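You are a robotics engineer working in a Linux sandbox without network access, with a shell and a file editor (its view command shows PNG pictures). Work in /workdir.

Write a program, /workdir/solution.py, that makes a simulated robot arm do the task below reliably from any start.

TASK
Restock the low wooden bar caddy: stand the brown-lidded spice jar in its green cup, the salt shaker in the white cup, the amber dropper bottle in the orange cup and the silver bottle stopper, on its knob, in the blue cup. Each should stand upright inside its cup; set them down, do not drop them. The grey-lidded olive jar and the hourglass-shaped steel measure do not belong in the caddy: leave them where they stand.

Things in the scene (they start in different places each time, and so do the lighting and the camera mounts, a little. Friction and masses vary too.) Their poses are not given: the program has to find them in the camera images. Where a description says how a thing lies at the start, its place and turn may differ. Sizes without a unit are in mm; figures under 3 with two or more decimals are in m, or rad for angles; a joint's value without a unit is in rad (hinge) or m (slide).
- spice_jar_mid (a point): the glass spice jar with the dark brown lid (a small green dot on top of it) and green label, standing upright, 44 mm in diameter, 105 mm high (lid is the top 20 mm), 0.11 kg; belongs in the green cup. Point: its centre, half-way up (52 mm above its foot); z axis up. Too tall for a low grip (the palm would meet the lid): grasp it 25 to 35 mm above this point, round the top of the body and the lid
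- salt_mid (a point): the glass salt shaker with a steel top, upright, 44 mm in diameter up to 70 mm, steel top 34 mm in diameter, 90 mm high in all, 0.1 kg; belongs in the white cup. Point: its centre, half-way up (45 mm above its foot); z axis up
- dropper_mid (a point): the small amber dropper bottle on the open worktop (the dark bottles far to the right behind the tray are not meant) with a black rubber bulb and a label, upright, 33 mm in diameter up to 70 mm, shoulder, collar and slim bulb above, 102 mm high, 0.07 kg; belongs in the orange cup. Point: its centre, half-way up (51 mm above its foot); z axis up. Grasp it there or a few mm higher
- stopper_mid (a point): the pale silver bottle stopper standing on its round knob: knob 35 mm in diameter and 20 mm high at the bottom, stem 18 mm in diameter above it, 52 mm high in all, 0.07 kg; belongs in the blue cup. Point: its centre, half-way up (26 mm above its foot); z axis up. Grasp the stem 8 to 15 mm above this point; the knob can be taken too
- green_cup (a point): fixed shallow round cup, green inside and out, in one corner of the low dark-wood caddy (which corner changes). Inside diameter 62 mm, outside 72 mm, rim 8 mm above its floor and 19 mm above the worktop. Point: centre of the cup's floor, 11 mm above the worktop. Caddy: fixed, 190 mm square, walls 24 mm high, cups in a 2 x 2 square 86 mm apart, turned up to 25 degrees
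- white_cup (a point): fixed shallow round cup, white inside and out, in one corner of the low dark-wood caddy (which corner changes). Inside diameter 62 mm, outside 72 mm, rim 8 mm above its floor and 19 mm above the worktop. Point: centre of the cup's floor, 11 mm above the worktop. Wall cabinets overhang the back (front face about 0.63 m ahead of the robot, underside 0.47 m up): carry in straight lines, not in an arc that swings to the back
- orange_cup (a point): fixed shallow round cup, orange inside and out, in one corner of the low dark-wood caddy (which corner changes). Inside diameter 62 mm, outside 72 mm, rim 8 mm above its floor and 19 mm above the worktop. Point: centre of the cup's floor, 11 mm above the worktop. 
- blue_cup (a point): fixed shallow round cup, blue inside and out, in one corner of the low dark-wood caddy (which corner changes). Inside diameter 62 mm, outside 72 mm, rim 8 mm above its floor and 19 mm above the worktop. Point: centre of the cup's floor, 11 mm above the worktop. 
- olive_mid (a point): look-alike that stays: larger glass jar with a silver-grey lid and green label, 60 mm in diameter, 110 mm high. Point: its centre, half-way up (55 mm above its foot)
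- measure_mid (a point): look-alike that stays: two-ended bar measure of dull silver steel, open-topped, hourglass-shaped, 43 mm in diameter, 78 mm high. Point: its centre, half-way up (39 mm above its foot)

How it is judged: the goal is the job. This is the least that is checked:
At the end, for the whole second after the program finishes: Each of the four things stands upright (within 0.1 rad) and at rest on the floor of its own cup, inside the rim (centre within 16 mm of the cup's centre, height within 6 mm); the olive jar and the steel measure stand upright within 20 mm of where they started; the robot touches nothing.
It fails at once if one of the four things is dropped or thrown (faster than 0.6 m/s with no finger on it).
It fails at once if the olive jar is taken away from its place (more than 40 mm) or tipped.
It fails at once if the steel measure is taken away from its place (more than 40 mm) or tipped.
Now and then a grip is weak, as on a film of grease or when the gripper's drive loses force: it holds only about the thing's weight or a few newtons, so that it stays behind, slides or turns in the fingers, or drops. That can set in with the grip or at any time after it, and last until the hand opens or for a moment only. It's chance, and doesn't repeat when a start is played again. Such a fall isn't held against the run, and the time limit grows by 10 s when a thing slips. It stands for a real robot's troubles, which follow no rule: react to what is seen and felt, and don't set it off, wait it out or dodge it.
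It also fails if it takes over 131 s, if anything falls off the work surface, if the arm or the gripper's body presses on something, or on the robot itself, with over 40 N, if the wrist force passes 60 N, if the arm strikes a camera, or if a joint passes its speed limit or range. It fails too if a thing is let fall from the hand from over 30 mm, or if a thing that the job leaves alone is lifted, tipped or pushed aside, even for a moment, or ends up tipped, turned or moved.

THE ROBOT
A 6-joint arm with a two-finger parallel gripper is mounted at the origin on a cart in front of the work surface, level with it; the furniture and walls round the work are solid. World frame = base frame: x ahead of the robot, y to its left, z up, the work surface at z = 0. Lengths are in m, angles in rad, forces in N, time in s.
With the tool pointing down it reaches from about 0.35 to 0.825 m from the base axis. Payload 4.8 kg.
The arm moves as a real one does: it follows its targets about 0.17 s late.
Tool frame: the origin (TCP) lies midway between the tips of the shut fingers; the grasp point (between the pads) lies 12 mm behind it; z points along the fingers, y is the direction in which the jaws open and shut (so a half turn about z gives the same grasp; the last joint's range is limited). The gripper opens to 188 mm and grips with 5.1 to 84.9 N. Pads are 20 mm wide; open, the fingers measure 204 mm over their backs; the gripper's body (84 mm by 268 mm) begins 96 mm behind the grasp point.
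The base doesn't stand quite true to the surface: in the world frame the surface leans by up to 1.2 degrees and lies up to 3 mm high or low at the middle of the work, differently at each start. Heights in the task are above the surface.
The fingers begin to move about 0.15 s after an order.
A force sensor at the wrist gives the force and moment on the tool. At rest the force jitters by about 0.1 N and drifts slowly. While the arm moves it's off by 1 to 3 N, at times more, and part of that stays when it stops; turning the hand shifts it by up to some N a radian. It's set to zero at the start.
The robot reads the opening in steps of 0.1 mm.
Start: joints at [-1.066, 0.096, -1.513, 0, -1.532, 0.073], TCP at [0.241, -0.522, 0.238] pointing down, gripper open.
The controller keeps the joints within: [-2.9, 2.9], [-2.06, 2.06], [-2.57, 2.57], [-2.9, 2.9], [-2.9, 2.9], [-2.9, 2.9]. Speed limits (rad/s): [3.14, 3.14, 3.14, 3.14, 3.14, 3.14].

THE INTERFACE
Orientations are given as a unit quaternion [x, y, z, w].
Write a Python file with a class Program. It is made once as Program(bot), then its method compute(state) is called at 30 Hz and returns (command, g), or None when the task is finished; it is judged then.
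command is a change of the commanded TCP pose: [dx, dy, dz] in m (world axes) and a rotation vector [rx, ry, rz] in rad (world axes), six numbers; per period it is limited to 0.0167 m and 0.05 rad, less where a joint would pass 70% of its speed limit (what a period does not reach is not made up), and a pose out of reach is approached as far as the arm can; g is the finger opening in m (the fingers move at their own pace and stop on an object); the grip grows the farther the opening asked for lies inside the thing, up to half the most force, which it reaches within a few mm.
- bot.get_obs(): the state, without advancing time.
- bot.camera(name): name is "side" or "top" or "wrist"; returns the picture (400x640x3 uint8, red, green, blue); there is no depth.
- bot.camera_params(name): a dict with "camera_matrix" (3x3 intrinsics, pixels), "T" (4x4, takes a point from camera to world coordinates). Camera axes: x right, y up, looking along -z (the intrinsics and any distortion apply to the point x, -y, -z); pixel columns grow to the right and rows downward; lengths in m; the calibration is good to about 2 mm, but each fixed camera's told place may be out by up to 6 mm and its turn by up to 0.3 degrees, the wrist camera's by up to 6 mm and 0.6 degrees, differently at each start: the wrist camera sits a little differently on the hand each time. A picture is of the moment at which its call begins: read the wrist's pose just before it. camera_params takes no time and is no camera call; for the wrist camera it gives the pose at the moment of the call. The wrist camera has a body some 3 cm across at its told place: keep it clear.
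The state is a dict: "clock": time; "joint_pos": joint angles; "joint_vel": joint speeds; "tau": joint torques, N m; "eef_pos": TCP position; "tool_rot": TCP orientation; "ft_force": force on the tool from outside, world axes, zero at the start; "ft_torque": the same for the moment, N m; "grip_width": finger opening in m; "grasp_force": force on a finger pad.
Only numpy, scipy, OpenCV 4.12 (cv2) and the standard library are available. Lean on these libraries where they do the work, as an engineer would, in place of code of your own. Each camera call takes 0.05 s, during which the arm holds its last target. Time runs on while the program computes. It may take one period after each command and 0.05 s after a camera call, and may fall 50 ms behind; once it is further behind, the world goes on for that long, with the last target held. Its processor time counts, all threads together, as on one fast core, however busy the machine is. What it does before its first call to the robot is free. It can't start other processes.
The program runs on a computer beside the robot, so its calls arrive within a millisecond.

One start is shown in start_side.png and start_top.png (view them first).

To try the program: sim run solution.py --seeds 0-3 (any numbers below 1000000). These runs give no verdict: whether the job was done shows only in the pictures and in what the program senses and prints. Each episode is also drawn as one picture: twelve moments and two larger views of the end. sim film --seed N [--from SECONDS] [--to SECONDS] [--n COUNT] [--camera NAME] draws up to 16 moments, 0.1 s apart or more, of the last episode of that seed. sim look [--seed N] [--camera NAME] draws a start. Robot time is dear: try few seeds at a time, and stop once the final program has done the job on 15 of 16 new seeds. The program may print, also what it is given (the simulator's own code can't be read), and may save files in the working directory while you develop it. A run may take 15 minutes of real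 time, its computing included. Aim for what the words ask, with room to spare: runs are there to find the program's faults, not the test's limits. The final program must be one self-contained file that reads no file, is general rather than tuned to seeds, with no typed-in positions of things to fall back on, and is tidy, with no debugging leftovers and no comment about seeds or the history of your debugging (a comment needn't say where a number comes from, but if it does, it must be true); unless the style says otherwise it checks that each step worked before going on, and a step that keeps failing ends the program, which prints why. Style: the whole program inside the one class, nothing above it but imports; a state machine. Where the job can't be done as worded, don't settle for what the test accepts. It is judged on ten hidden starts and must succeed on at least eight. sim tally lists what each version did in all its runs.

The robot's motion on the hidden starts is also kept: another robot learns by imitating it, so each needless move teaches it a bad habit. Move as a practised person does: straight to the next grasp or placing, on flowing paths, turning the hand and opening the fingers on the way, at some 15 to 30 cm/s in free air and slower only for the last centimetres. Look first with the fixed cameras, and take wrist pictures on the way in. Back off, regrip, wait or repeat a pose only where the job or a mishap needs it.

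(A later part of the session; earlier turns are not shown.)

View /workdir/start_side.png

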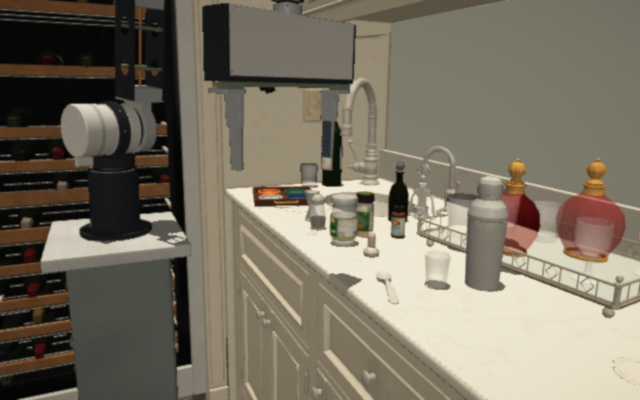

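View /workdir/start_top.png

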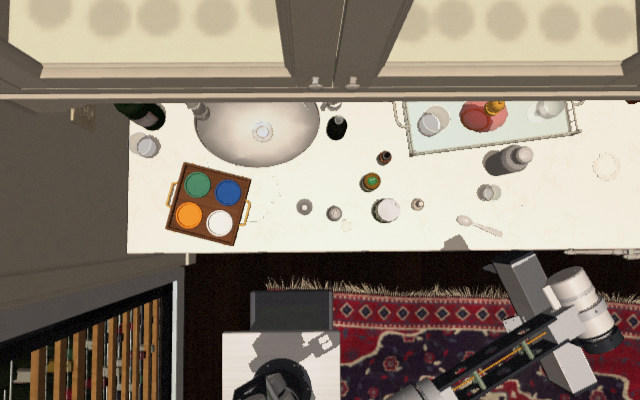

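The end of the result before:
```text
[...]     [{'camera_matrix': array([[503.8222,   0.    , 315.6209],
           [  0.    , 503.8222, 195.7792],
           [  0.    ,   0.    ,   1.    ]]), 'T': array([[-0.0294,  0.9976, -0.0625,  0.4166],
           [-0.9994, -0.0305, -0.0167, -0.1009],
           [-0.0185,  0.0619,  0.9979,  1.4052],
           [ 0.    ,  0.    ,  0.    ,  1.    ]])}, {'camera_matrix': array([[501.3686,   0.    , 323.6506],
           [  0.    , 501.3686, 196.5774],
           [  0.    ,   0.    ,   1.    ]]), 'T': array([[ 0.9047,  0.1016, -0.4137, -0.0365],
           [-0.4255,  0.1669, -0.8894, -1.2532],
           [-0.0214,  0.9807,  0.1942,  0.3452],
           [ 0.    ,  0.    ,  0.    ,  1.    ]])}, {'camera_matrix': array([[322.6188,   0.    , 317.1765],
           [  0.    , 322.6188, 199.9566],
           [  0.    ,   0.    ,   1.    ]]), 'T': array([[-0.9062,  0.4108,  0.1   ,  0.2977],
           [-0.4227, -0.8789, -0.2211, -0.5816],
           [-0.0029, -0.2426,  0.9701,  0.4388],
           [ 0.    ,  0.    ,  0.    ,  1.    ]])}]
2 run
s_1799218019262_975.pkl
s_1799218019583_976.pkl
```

```bash
cd /workdir; rm d/*; cat > grab.py <<'E'
import numpy as np, pickle, time, os
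class Program:
    def __init__(s,bot): s.bot=bot
    def compute(s,st):
        d={'st':st}
        for n in ('top','side','wrist'):
            d[n+'_p']=s.bot.camera_params(n); d[n]=s.bot.camera(n)
        f='/workdir/d/t_%d_%d.pkl'%(time.time()*1000,os.getpid())
        pickle.dump(d,open(f,'wb'))
        print('FILE',f)
        return None
E
cat > ren.py <<'E'
import sys,re,os
seed=None
for l in sys.stdin:
    m=re.match(r'seed (\d+)',l)
    if m: seed=int(m[1])
    m=re.search(r'FILE (\S+)',l)
    if m: os.rename(m[1],f'/workdir/d/s{seed}.pkl')
E
time sim run grab.py --seeds 0-23 | python3 ren.py; ls d
cat > view.py <<'E'
import pickle,cv2,numpy as np,sys
def load(s): return pickle.load(open(f'/workdir/d/s{s}.pkl','rb'))
def proj(p,X):
    X=np.asarray(X,float); T=p['T'];c=(X-T[:3,3])@T[:3,:3]; K=p['camera_matrix']
    return np.stack([K[0,0]*c[...,0]/-c[...,2]+K[0,2],K[1,1]*c[...,1]/c[...,2]+K[1,2]],-1)
def ortho(d,z=0.0,res=0.001,x=(0.7,0.28),y=(0.4,-0.62)):
    X,Y=np.meshgrid(np.arange(x[0],x[1],-res),np.arange(y[0],y[1],-res),indexing='ij')
    uv=proj(d['top_p'],np.stack([X,Y,X*0+z],-1)).astype(np.float32)
    return cv2.remap(d['top'],uv[...,0],uv[...,1],cv2.INTER_CUBIC)
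if __name__=='__main__':
  for k in range(3):
    c=[ortho(load(s))[...,::-1].copy() for s in range(8*k,8*k+8)]
    for i,im in enumerate(c): cv2.putText(im,str(8*k+i),(5,400),0,1,(0,0,255),2)
    cv2.imwrite(f'm{k}.png',np.vstack([np.hstack(c[i:i+2]) for i in (0,2,4,6)]))
E
python3 view.py
```

View /workdir/m0.png

View /workdir/m1.png

View /workdir/m2.png

```text
s0.pkl
s1.pkl
s10.pkl
s11.pkl
s12.pkl
s13.pkl
s14.pkl
s15.pkl
s16.pkl
s17.pkl
s18.pkl
s19.pkl
s2.pkl
s20.pkl
s21.pkl
s22.pkl
s23.pkl
s3.pkl
s4.pkl
s5.pkl
s6.pkl
s7.pkl
s8.pkl
s9.pkl

real	0m29.855s
user	0m0.046s
sys	0m0.011s
```

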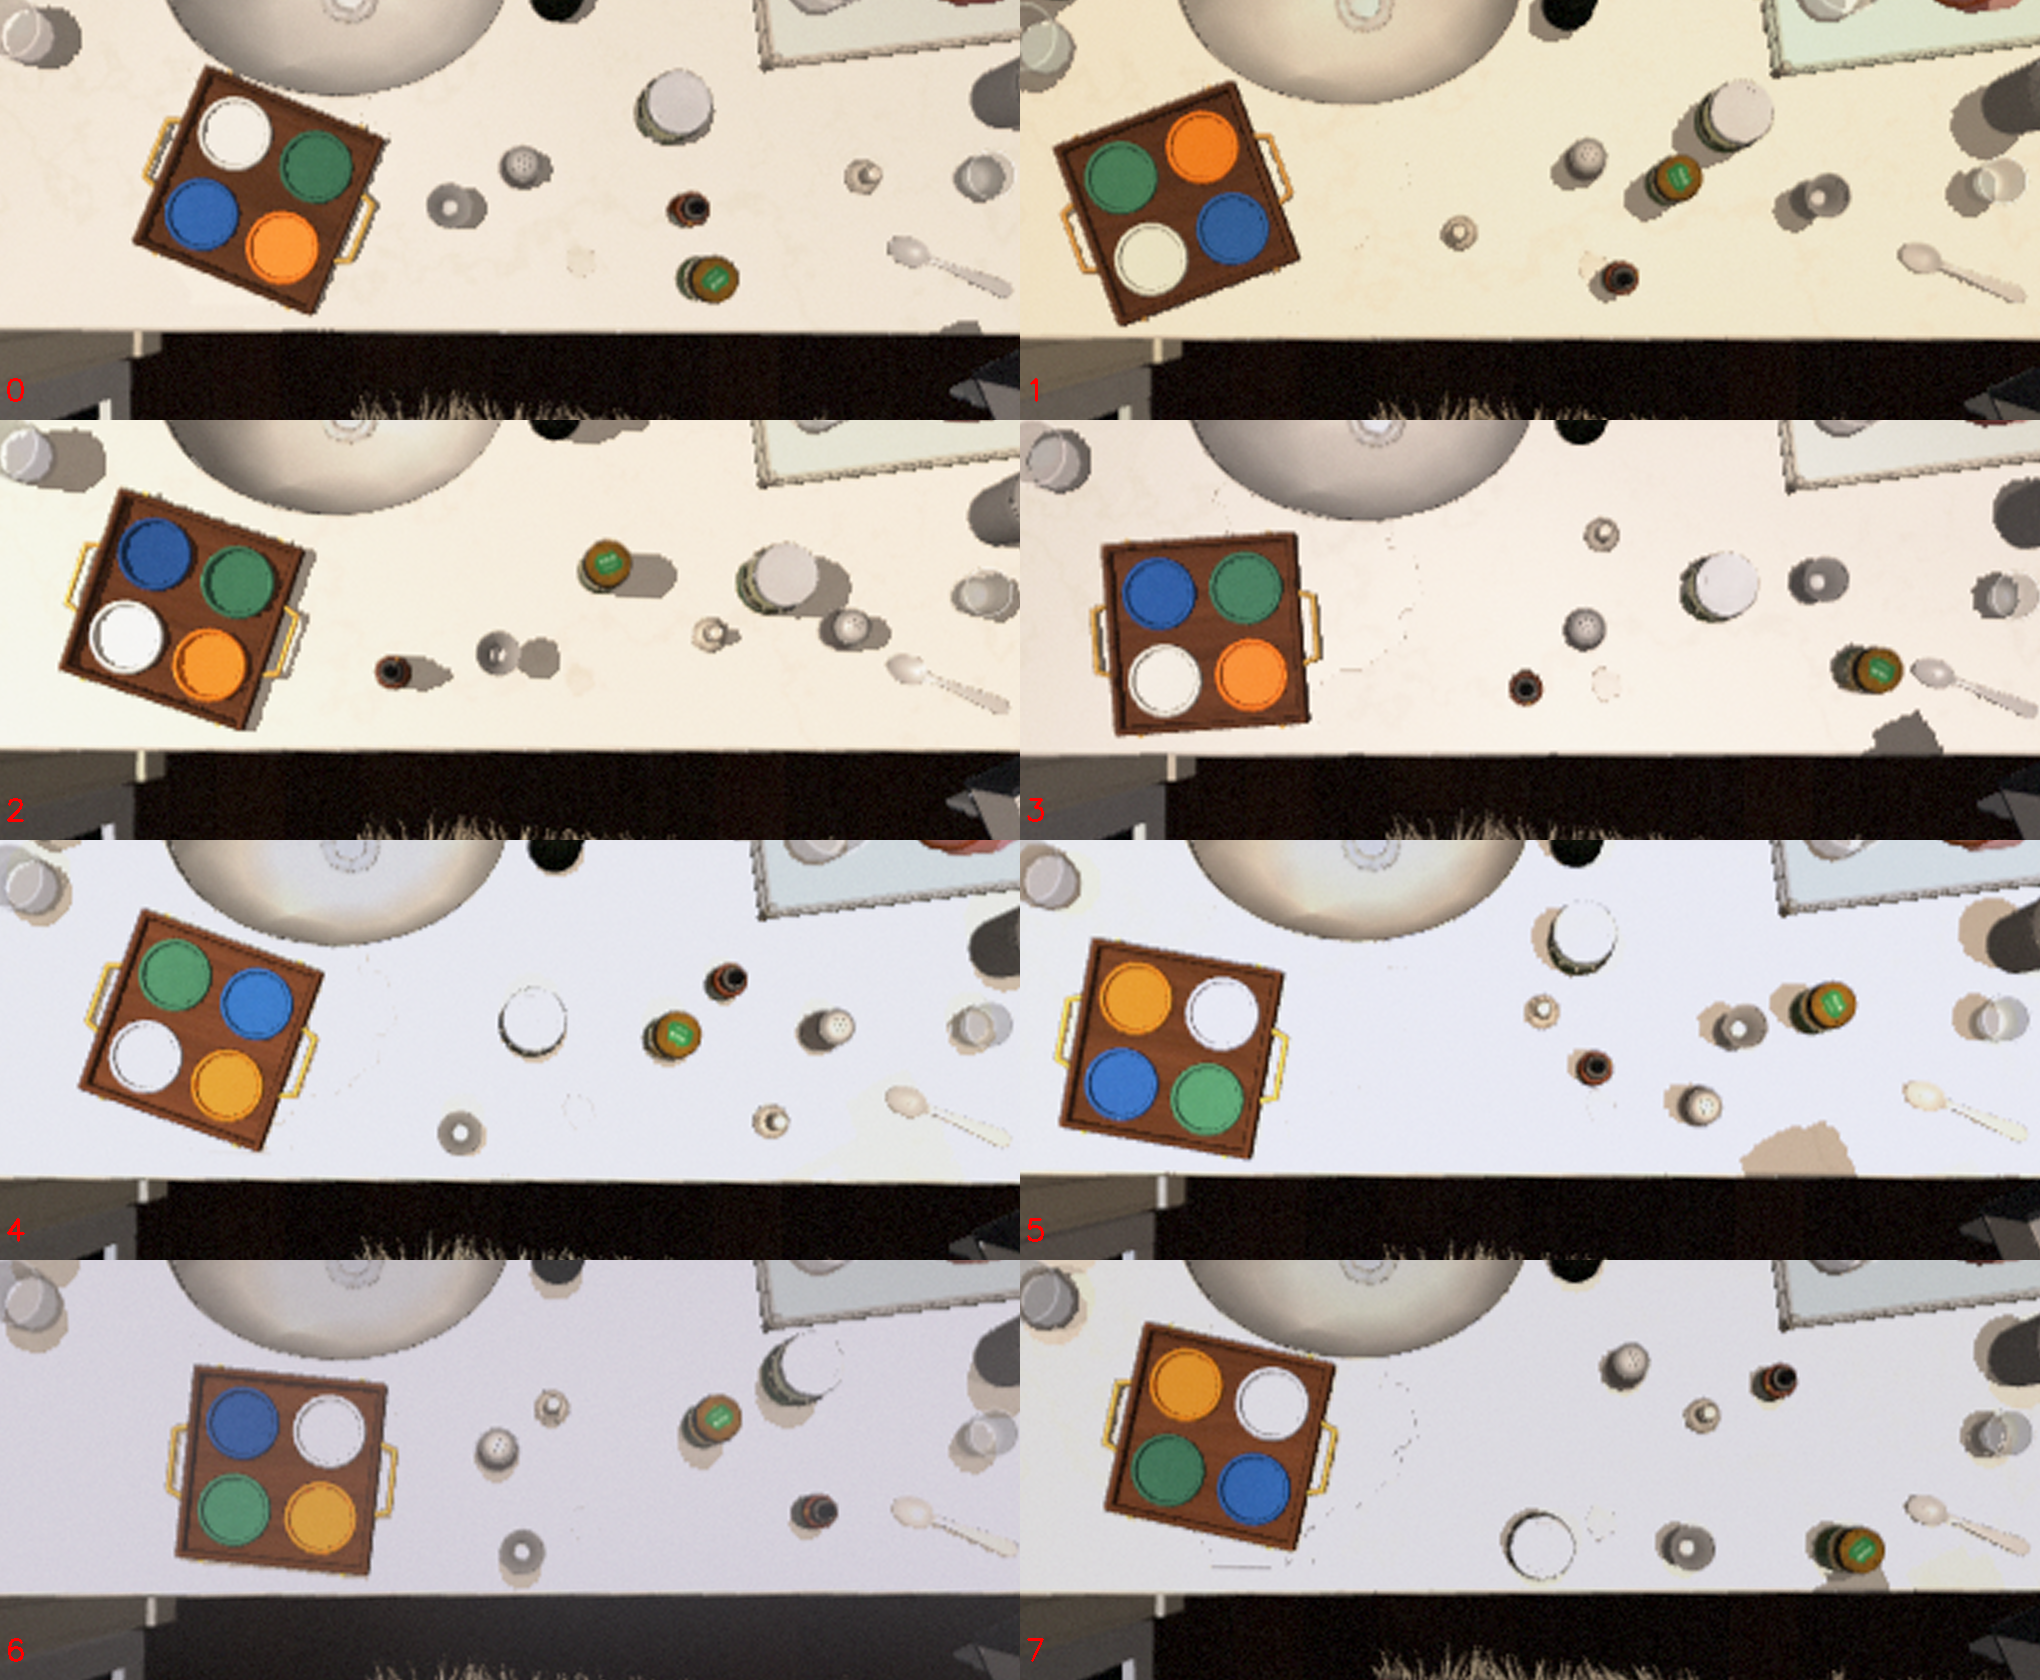

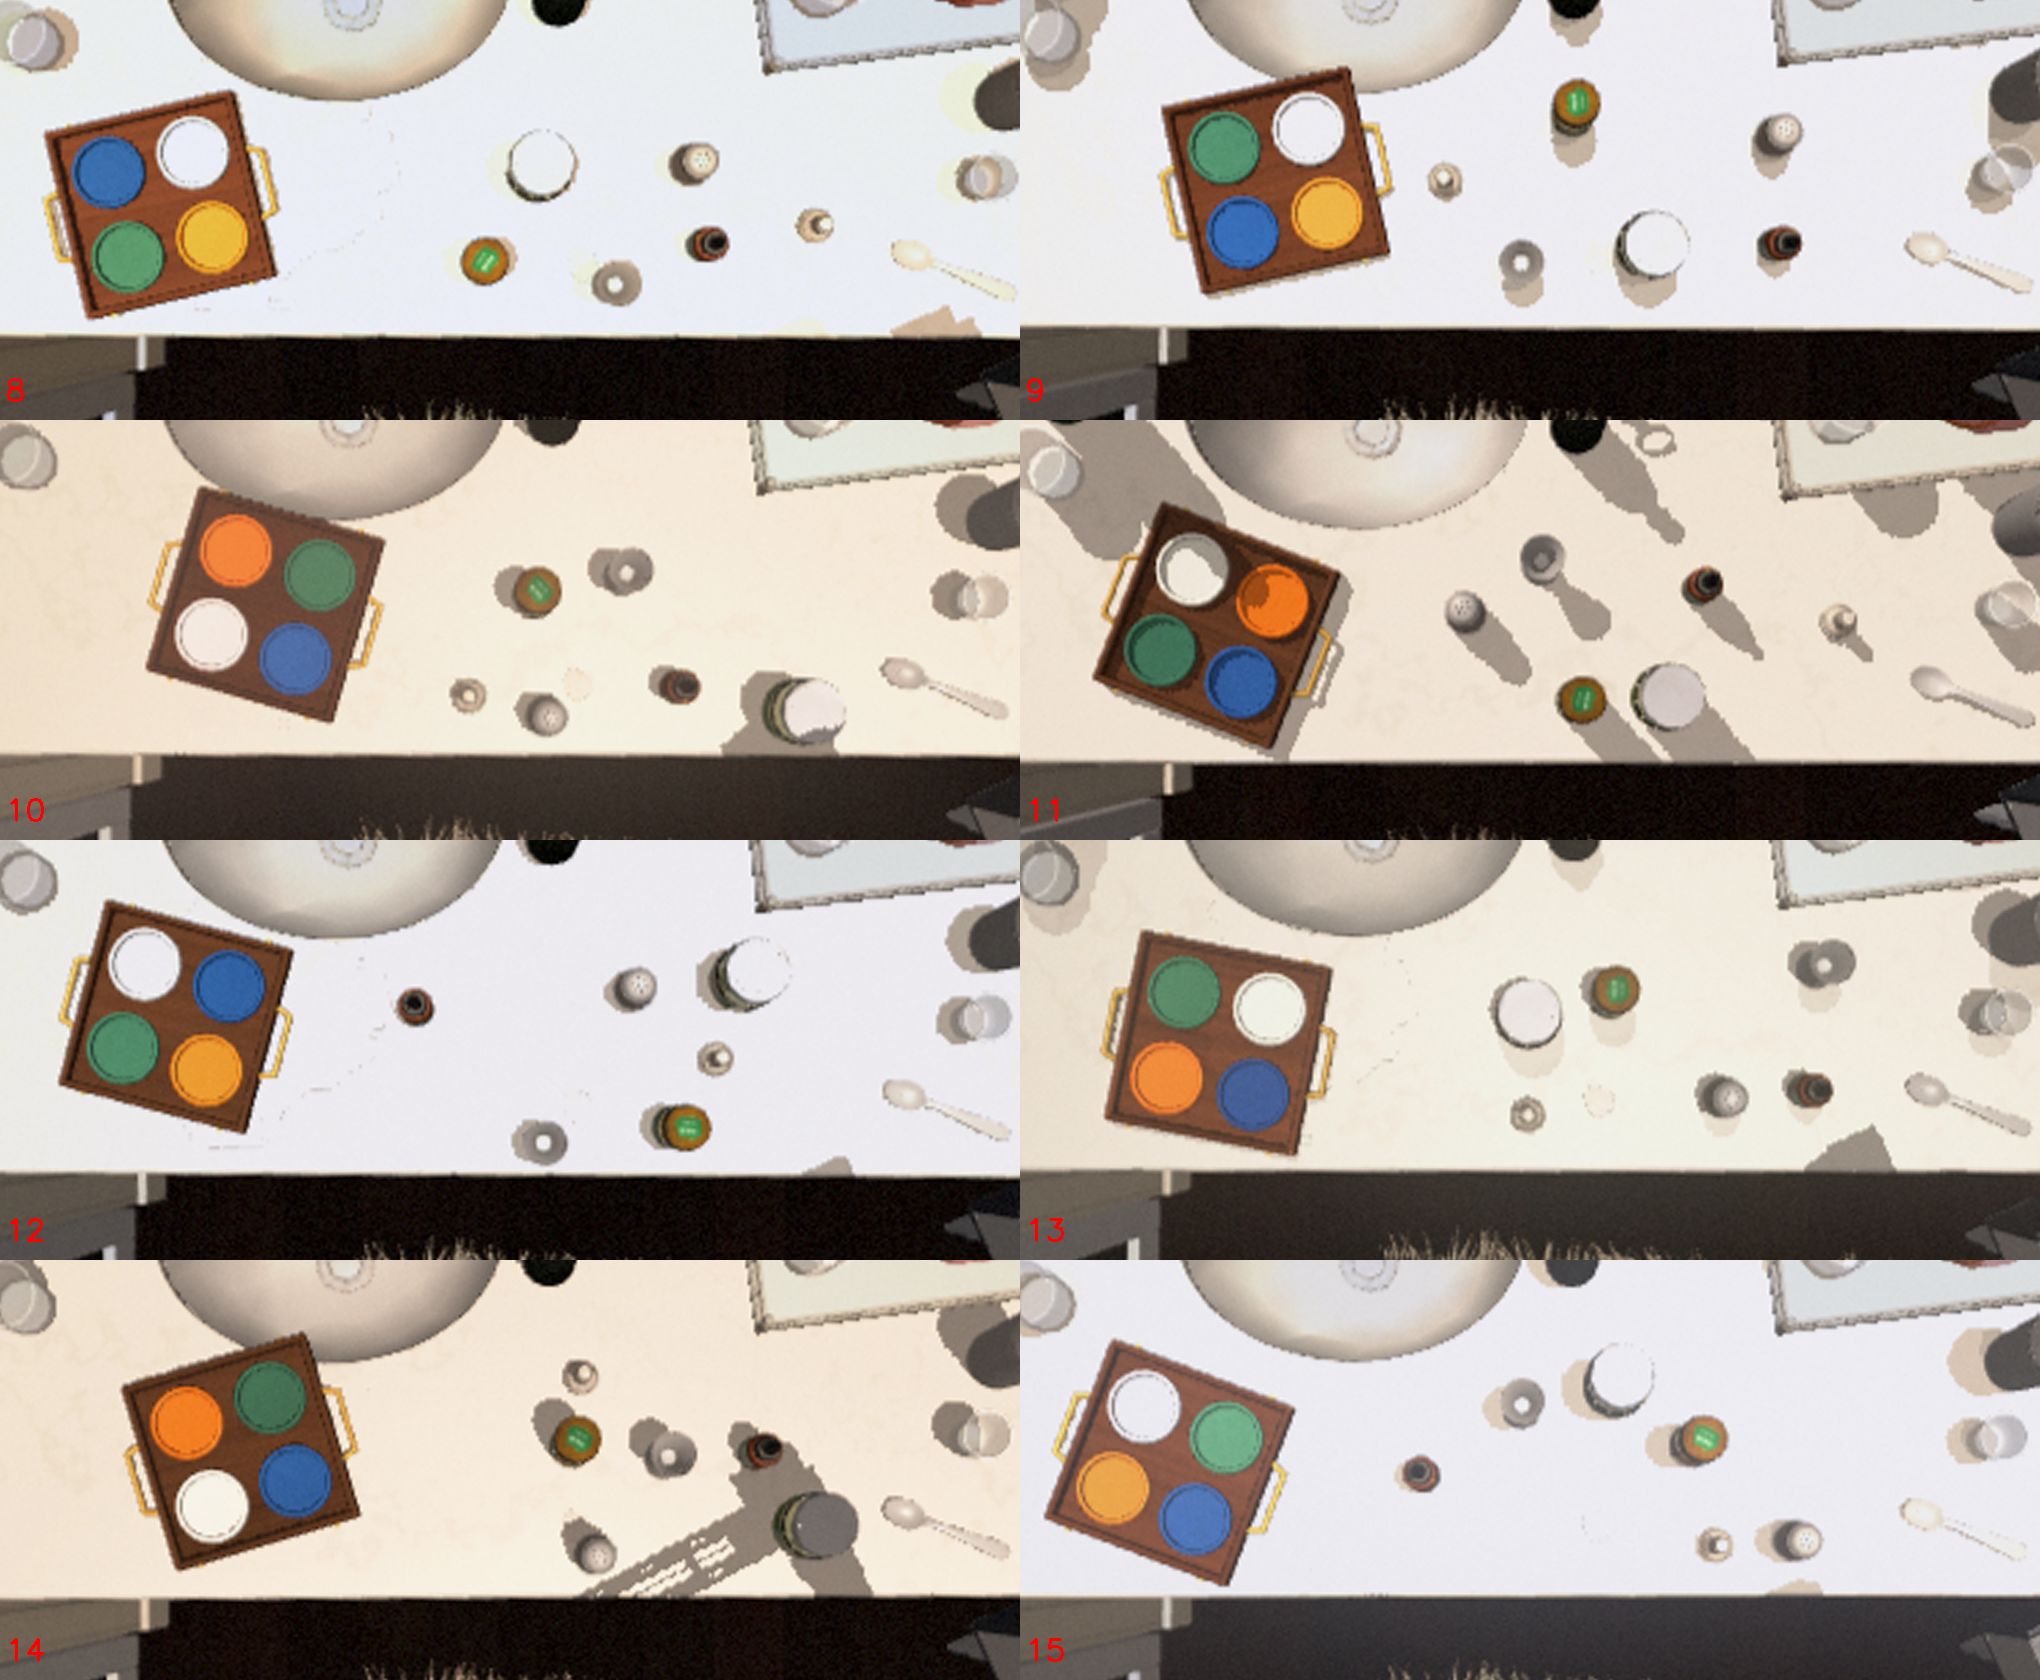

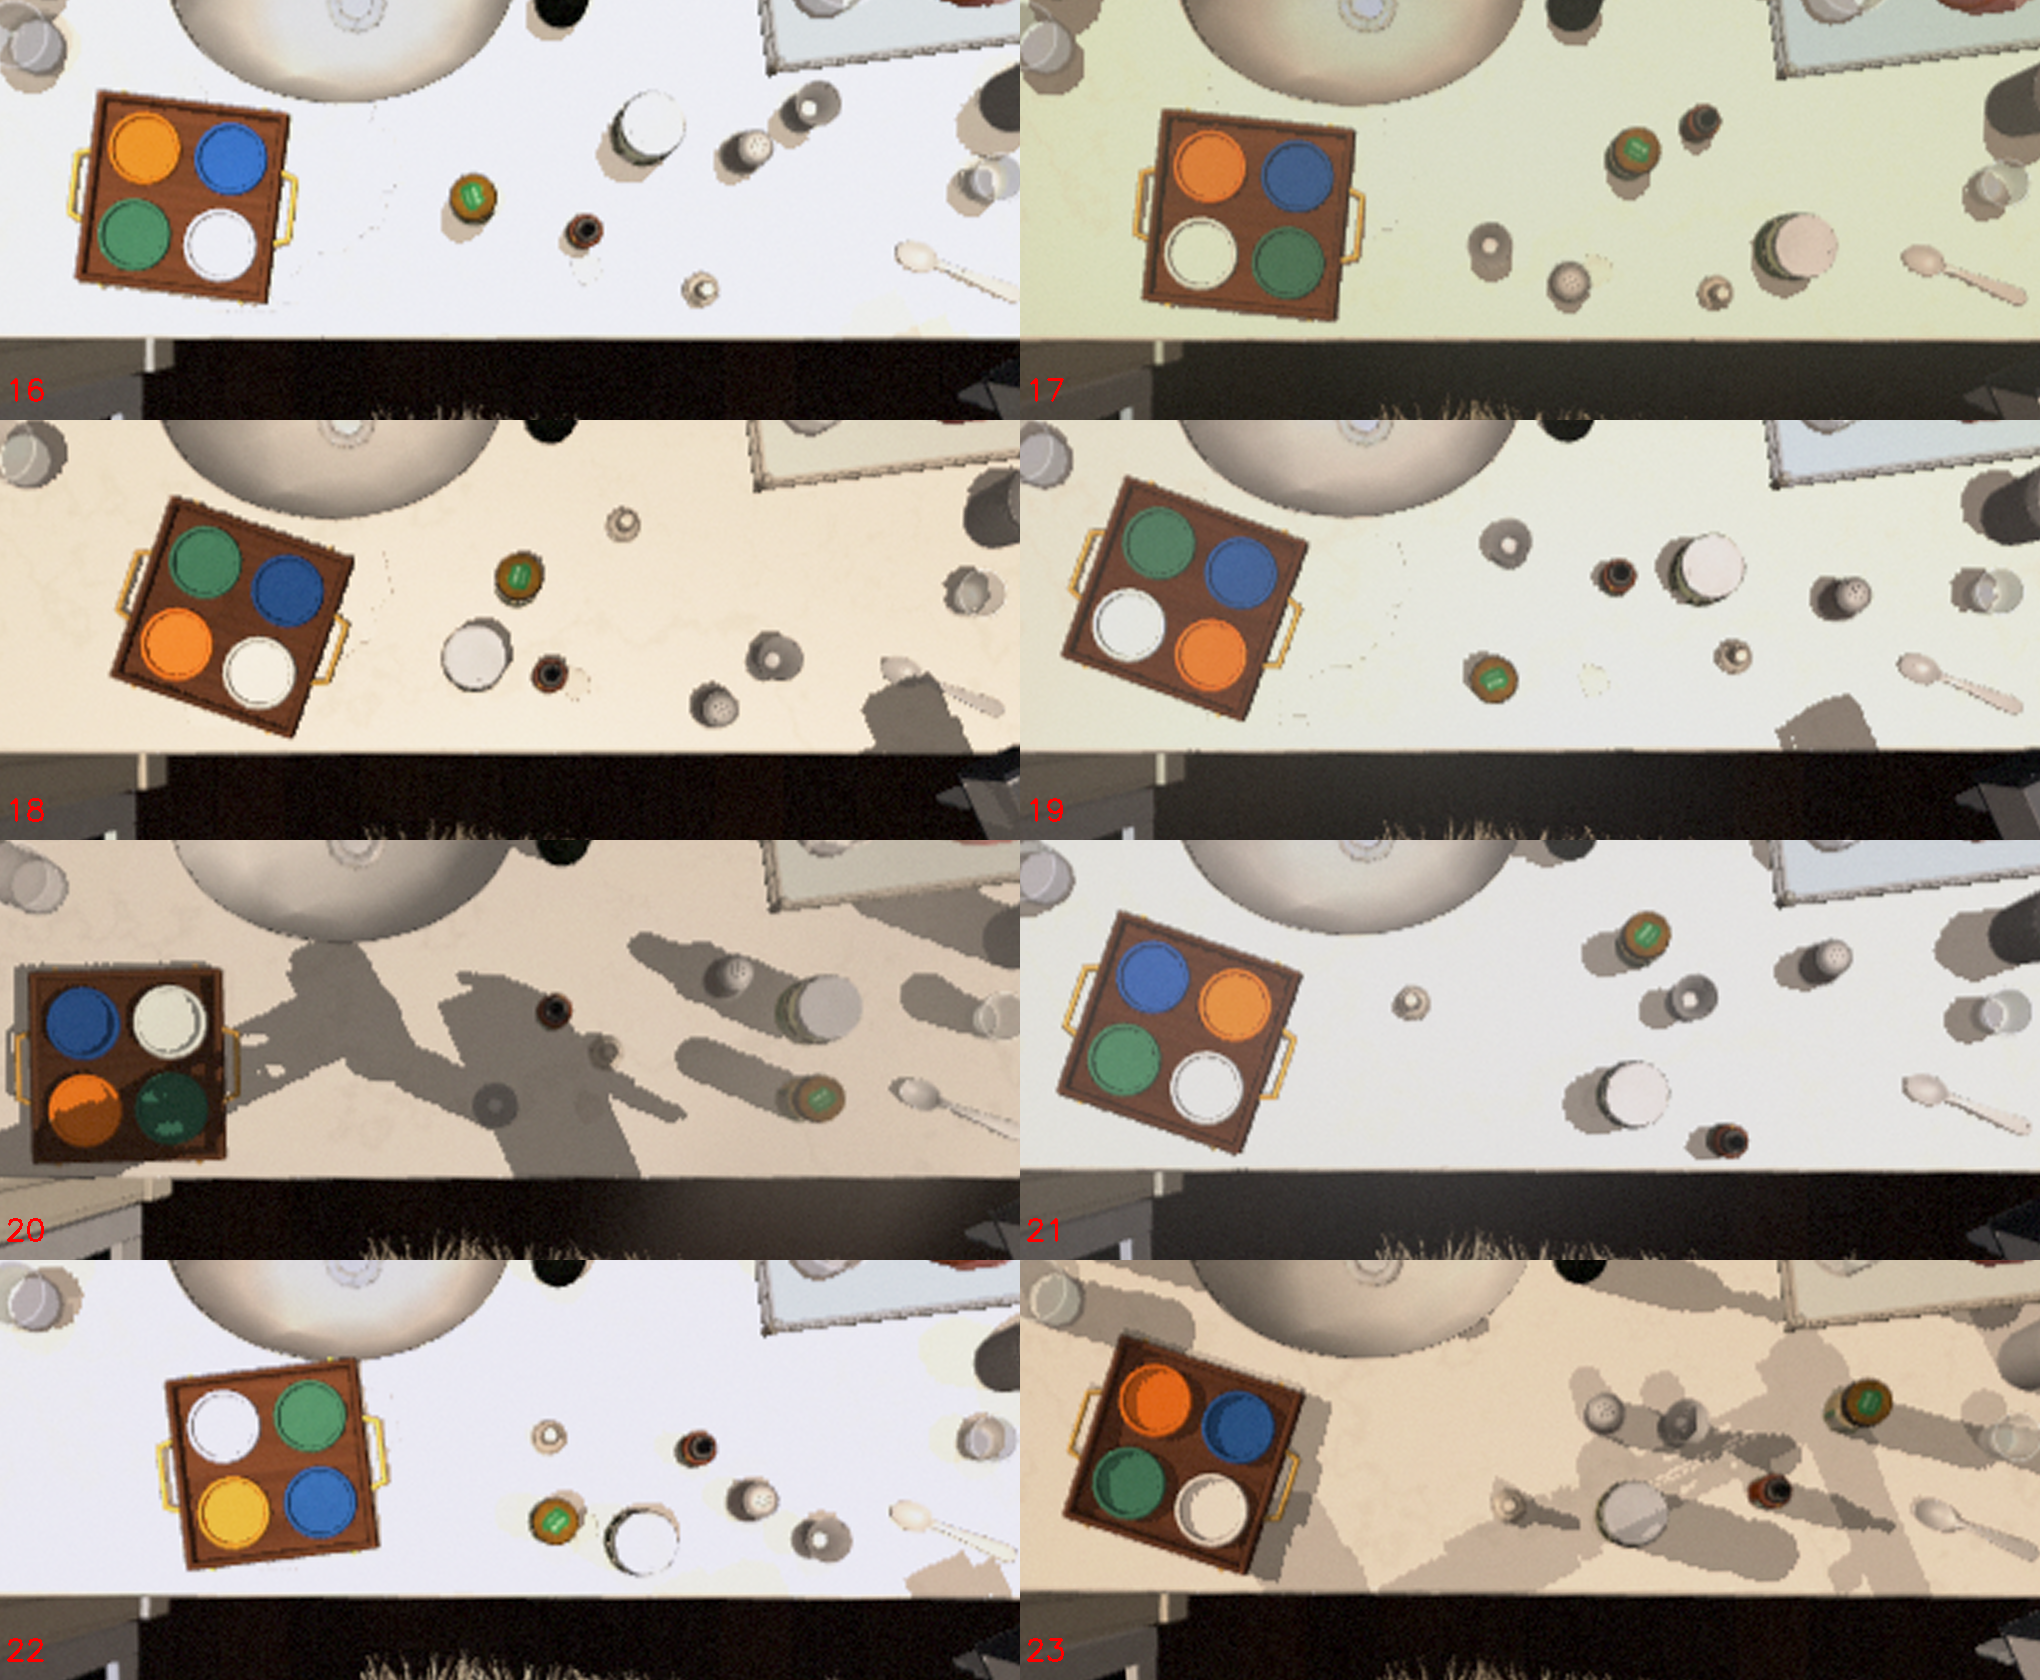

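```bash
cd /workdir; python3 -c "
from view import *
S=[0,2,4,11,14,20,23,22]
c=[cv2.resize(load(s)['side'][110:310,210:530,::-1],None,fx=3,fy=3,interpolation=cv2.INTER_CUBIC) for s in S[:6]]
cv2.imwrite('m0.png',np.vstack([np.hstack(c[i:i+2]) for i in (0,2,4)]))
c=[load(s)['wrist'][...,::-1] for s in S[:6]]
cv2.imwrite('m1.png',np.vstack([np.hstack(c[i:i+2]) for i in (0,2,4)]))
from scipy.spatial.transform import Rotation as R
np.set_printoptions(precision=4,suppress=True)
for s in range(5):
    d=load(s);st=d['st'];Rt=R.from_quat(st['tool_rot']).as_matrix();T=d['wrist_p']['T']
    print(Rt.T@(T[:3,3]-st['eef_pos']),(Rt.T@T[:3,:3]).ravel())
print(Rt)
"
```

View /workdir/m0.png

View /workdir/m1.png

```text
[ 0.0764 -0.0238 -0.203 ] [ 0.0018  0.9704  0.2415  1.     -0.0014 -0.0018 -0.0014  0.2415 -0.9704]
[ 0.0764 -0.0238 -0.203 ] [ 0.0018  0.9704  0.2415  1.     -0.0014 -0.0018 -0.0014  0.2415 -0.9704]
[ 0.0765 -0.0238 -0.2036] [ 0.0018  0.9706  0.2407  1.     -0.0014 -0.0019 -0.0015  0.2407 -0.9706]
[ 0.0764 -0.0238 -0.2036] [ 0.0018  0.9706  0.2407  1.     -0.0014 -0.0019 -0.0015  0.2407 -0.9706]
[ 0.0764 -0.0238 -0.203 ] [ 0.0018  0.9704  0.2416  1.     -0.0014 -0.0018 -0.0014  0.2417 -0.9704]
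[[ 0.4148 -0.9099  0.0003]
 [-0.9099 -0.4148  0.0085]
 [-0.0076 -0.0038 -1.    ]]
```

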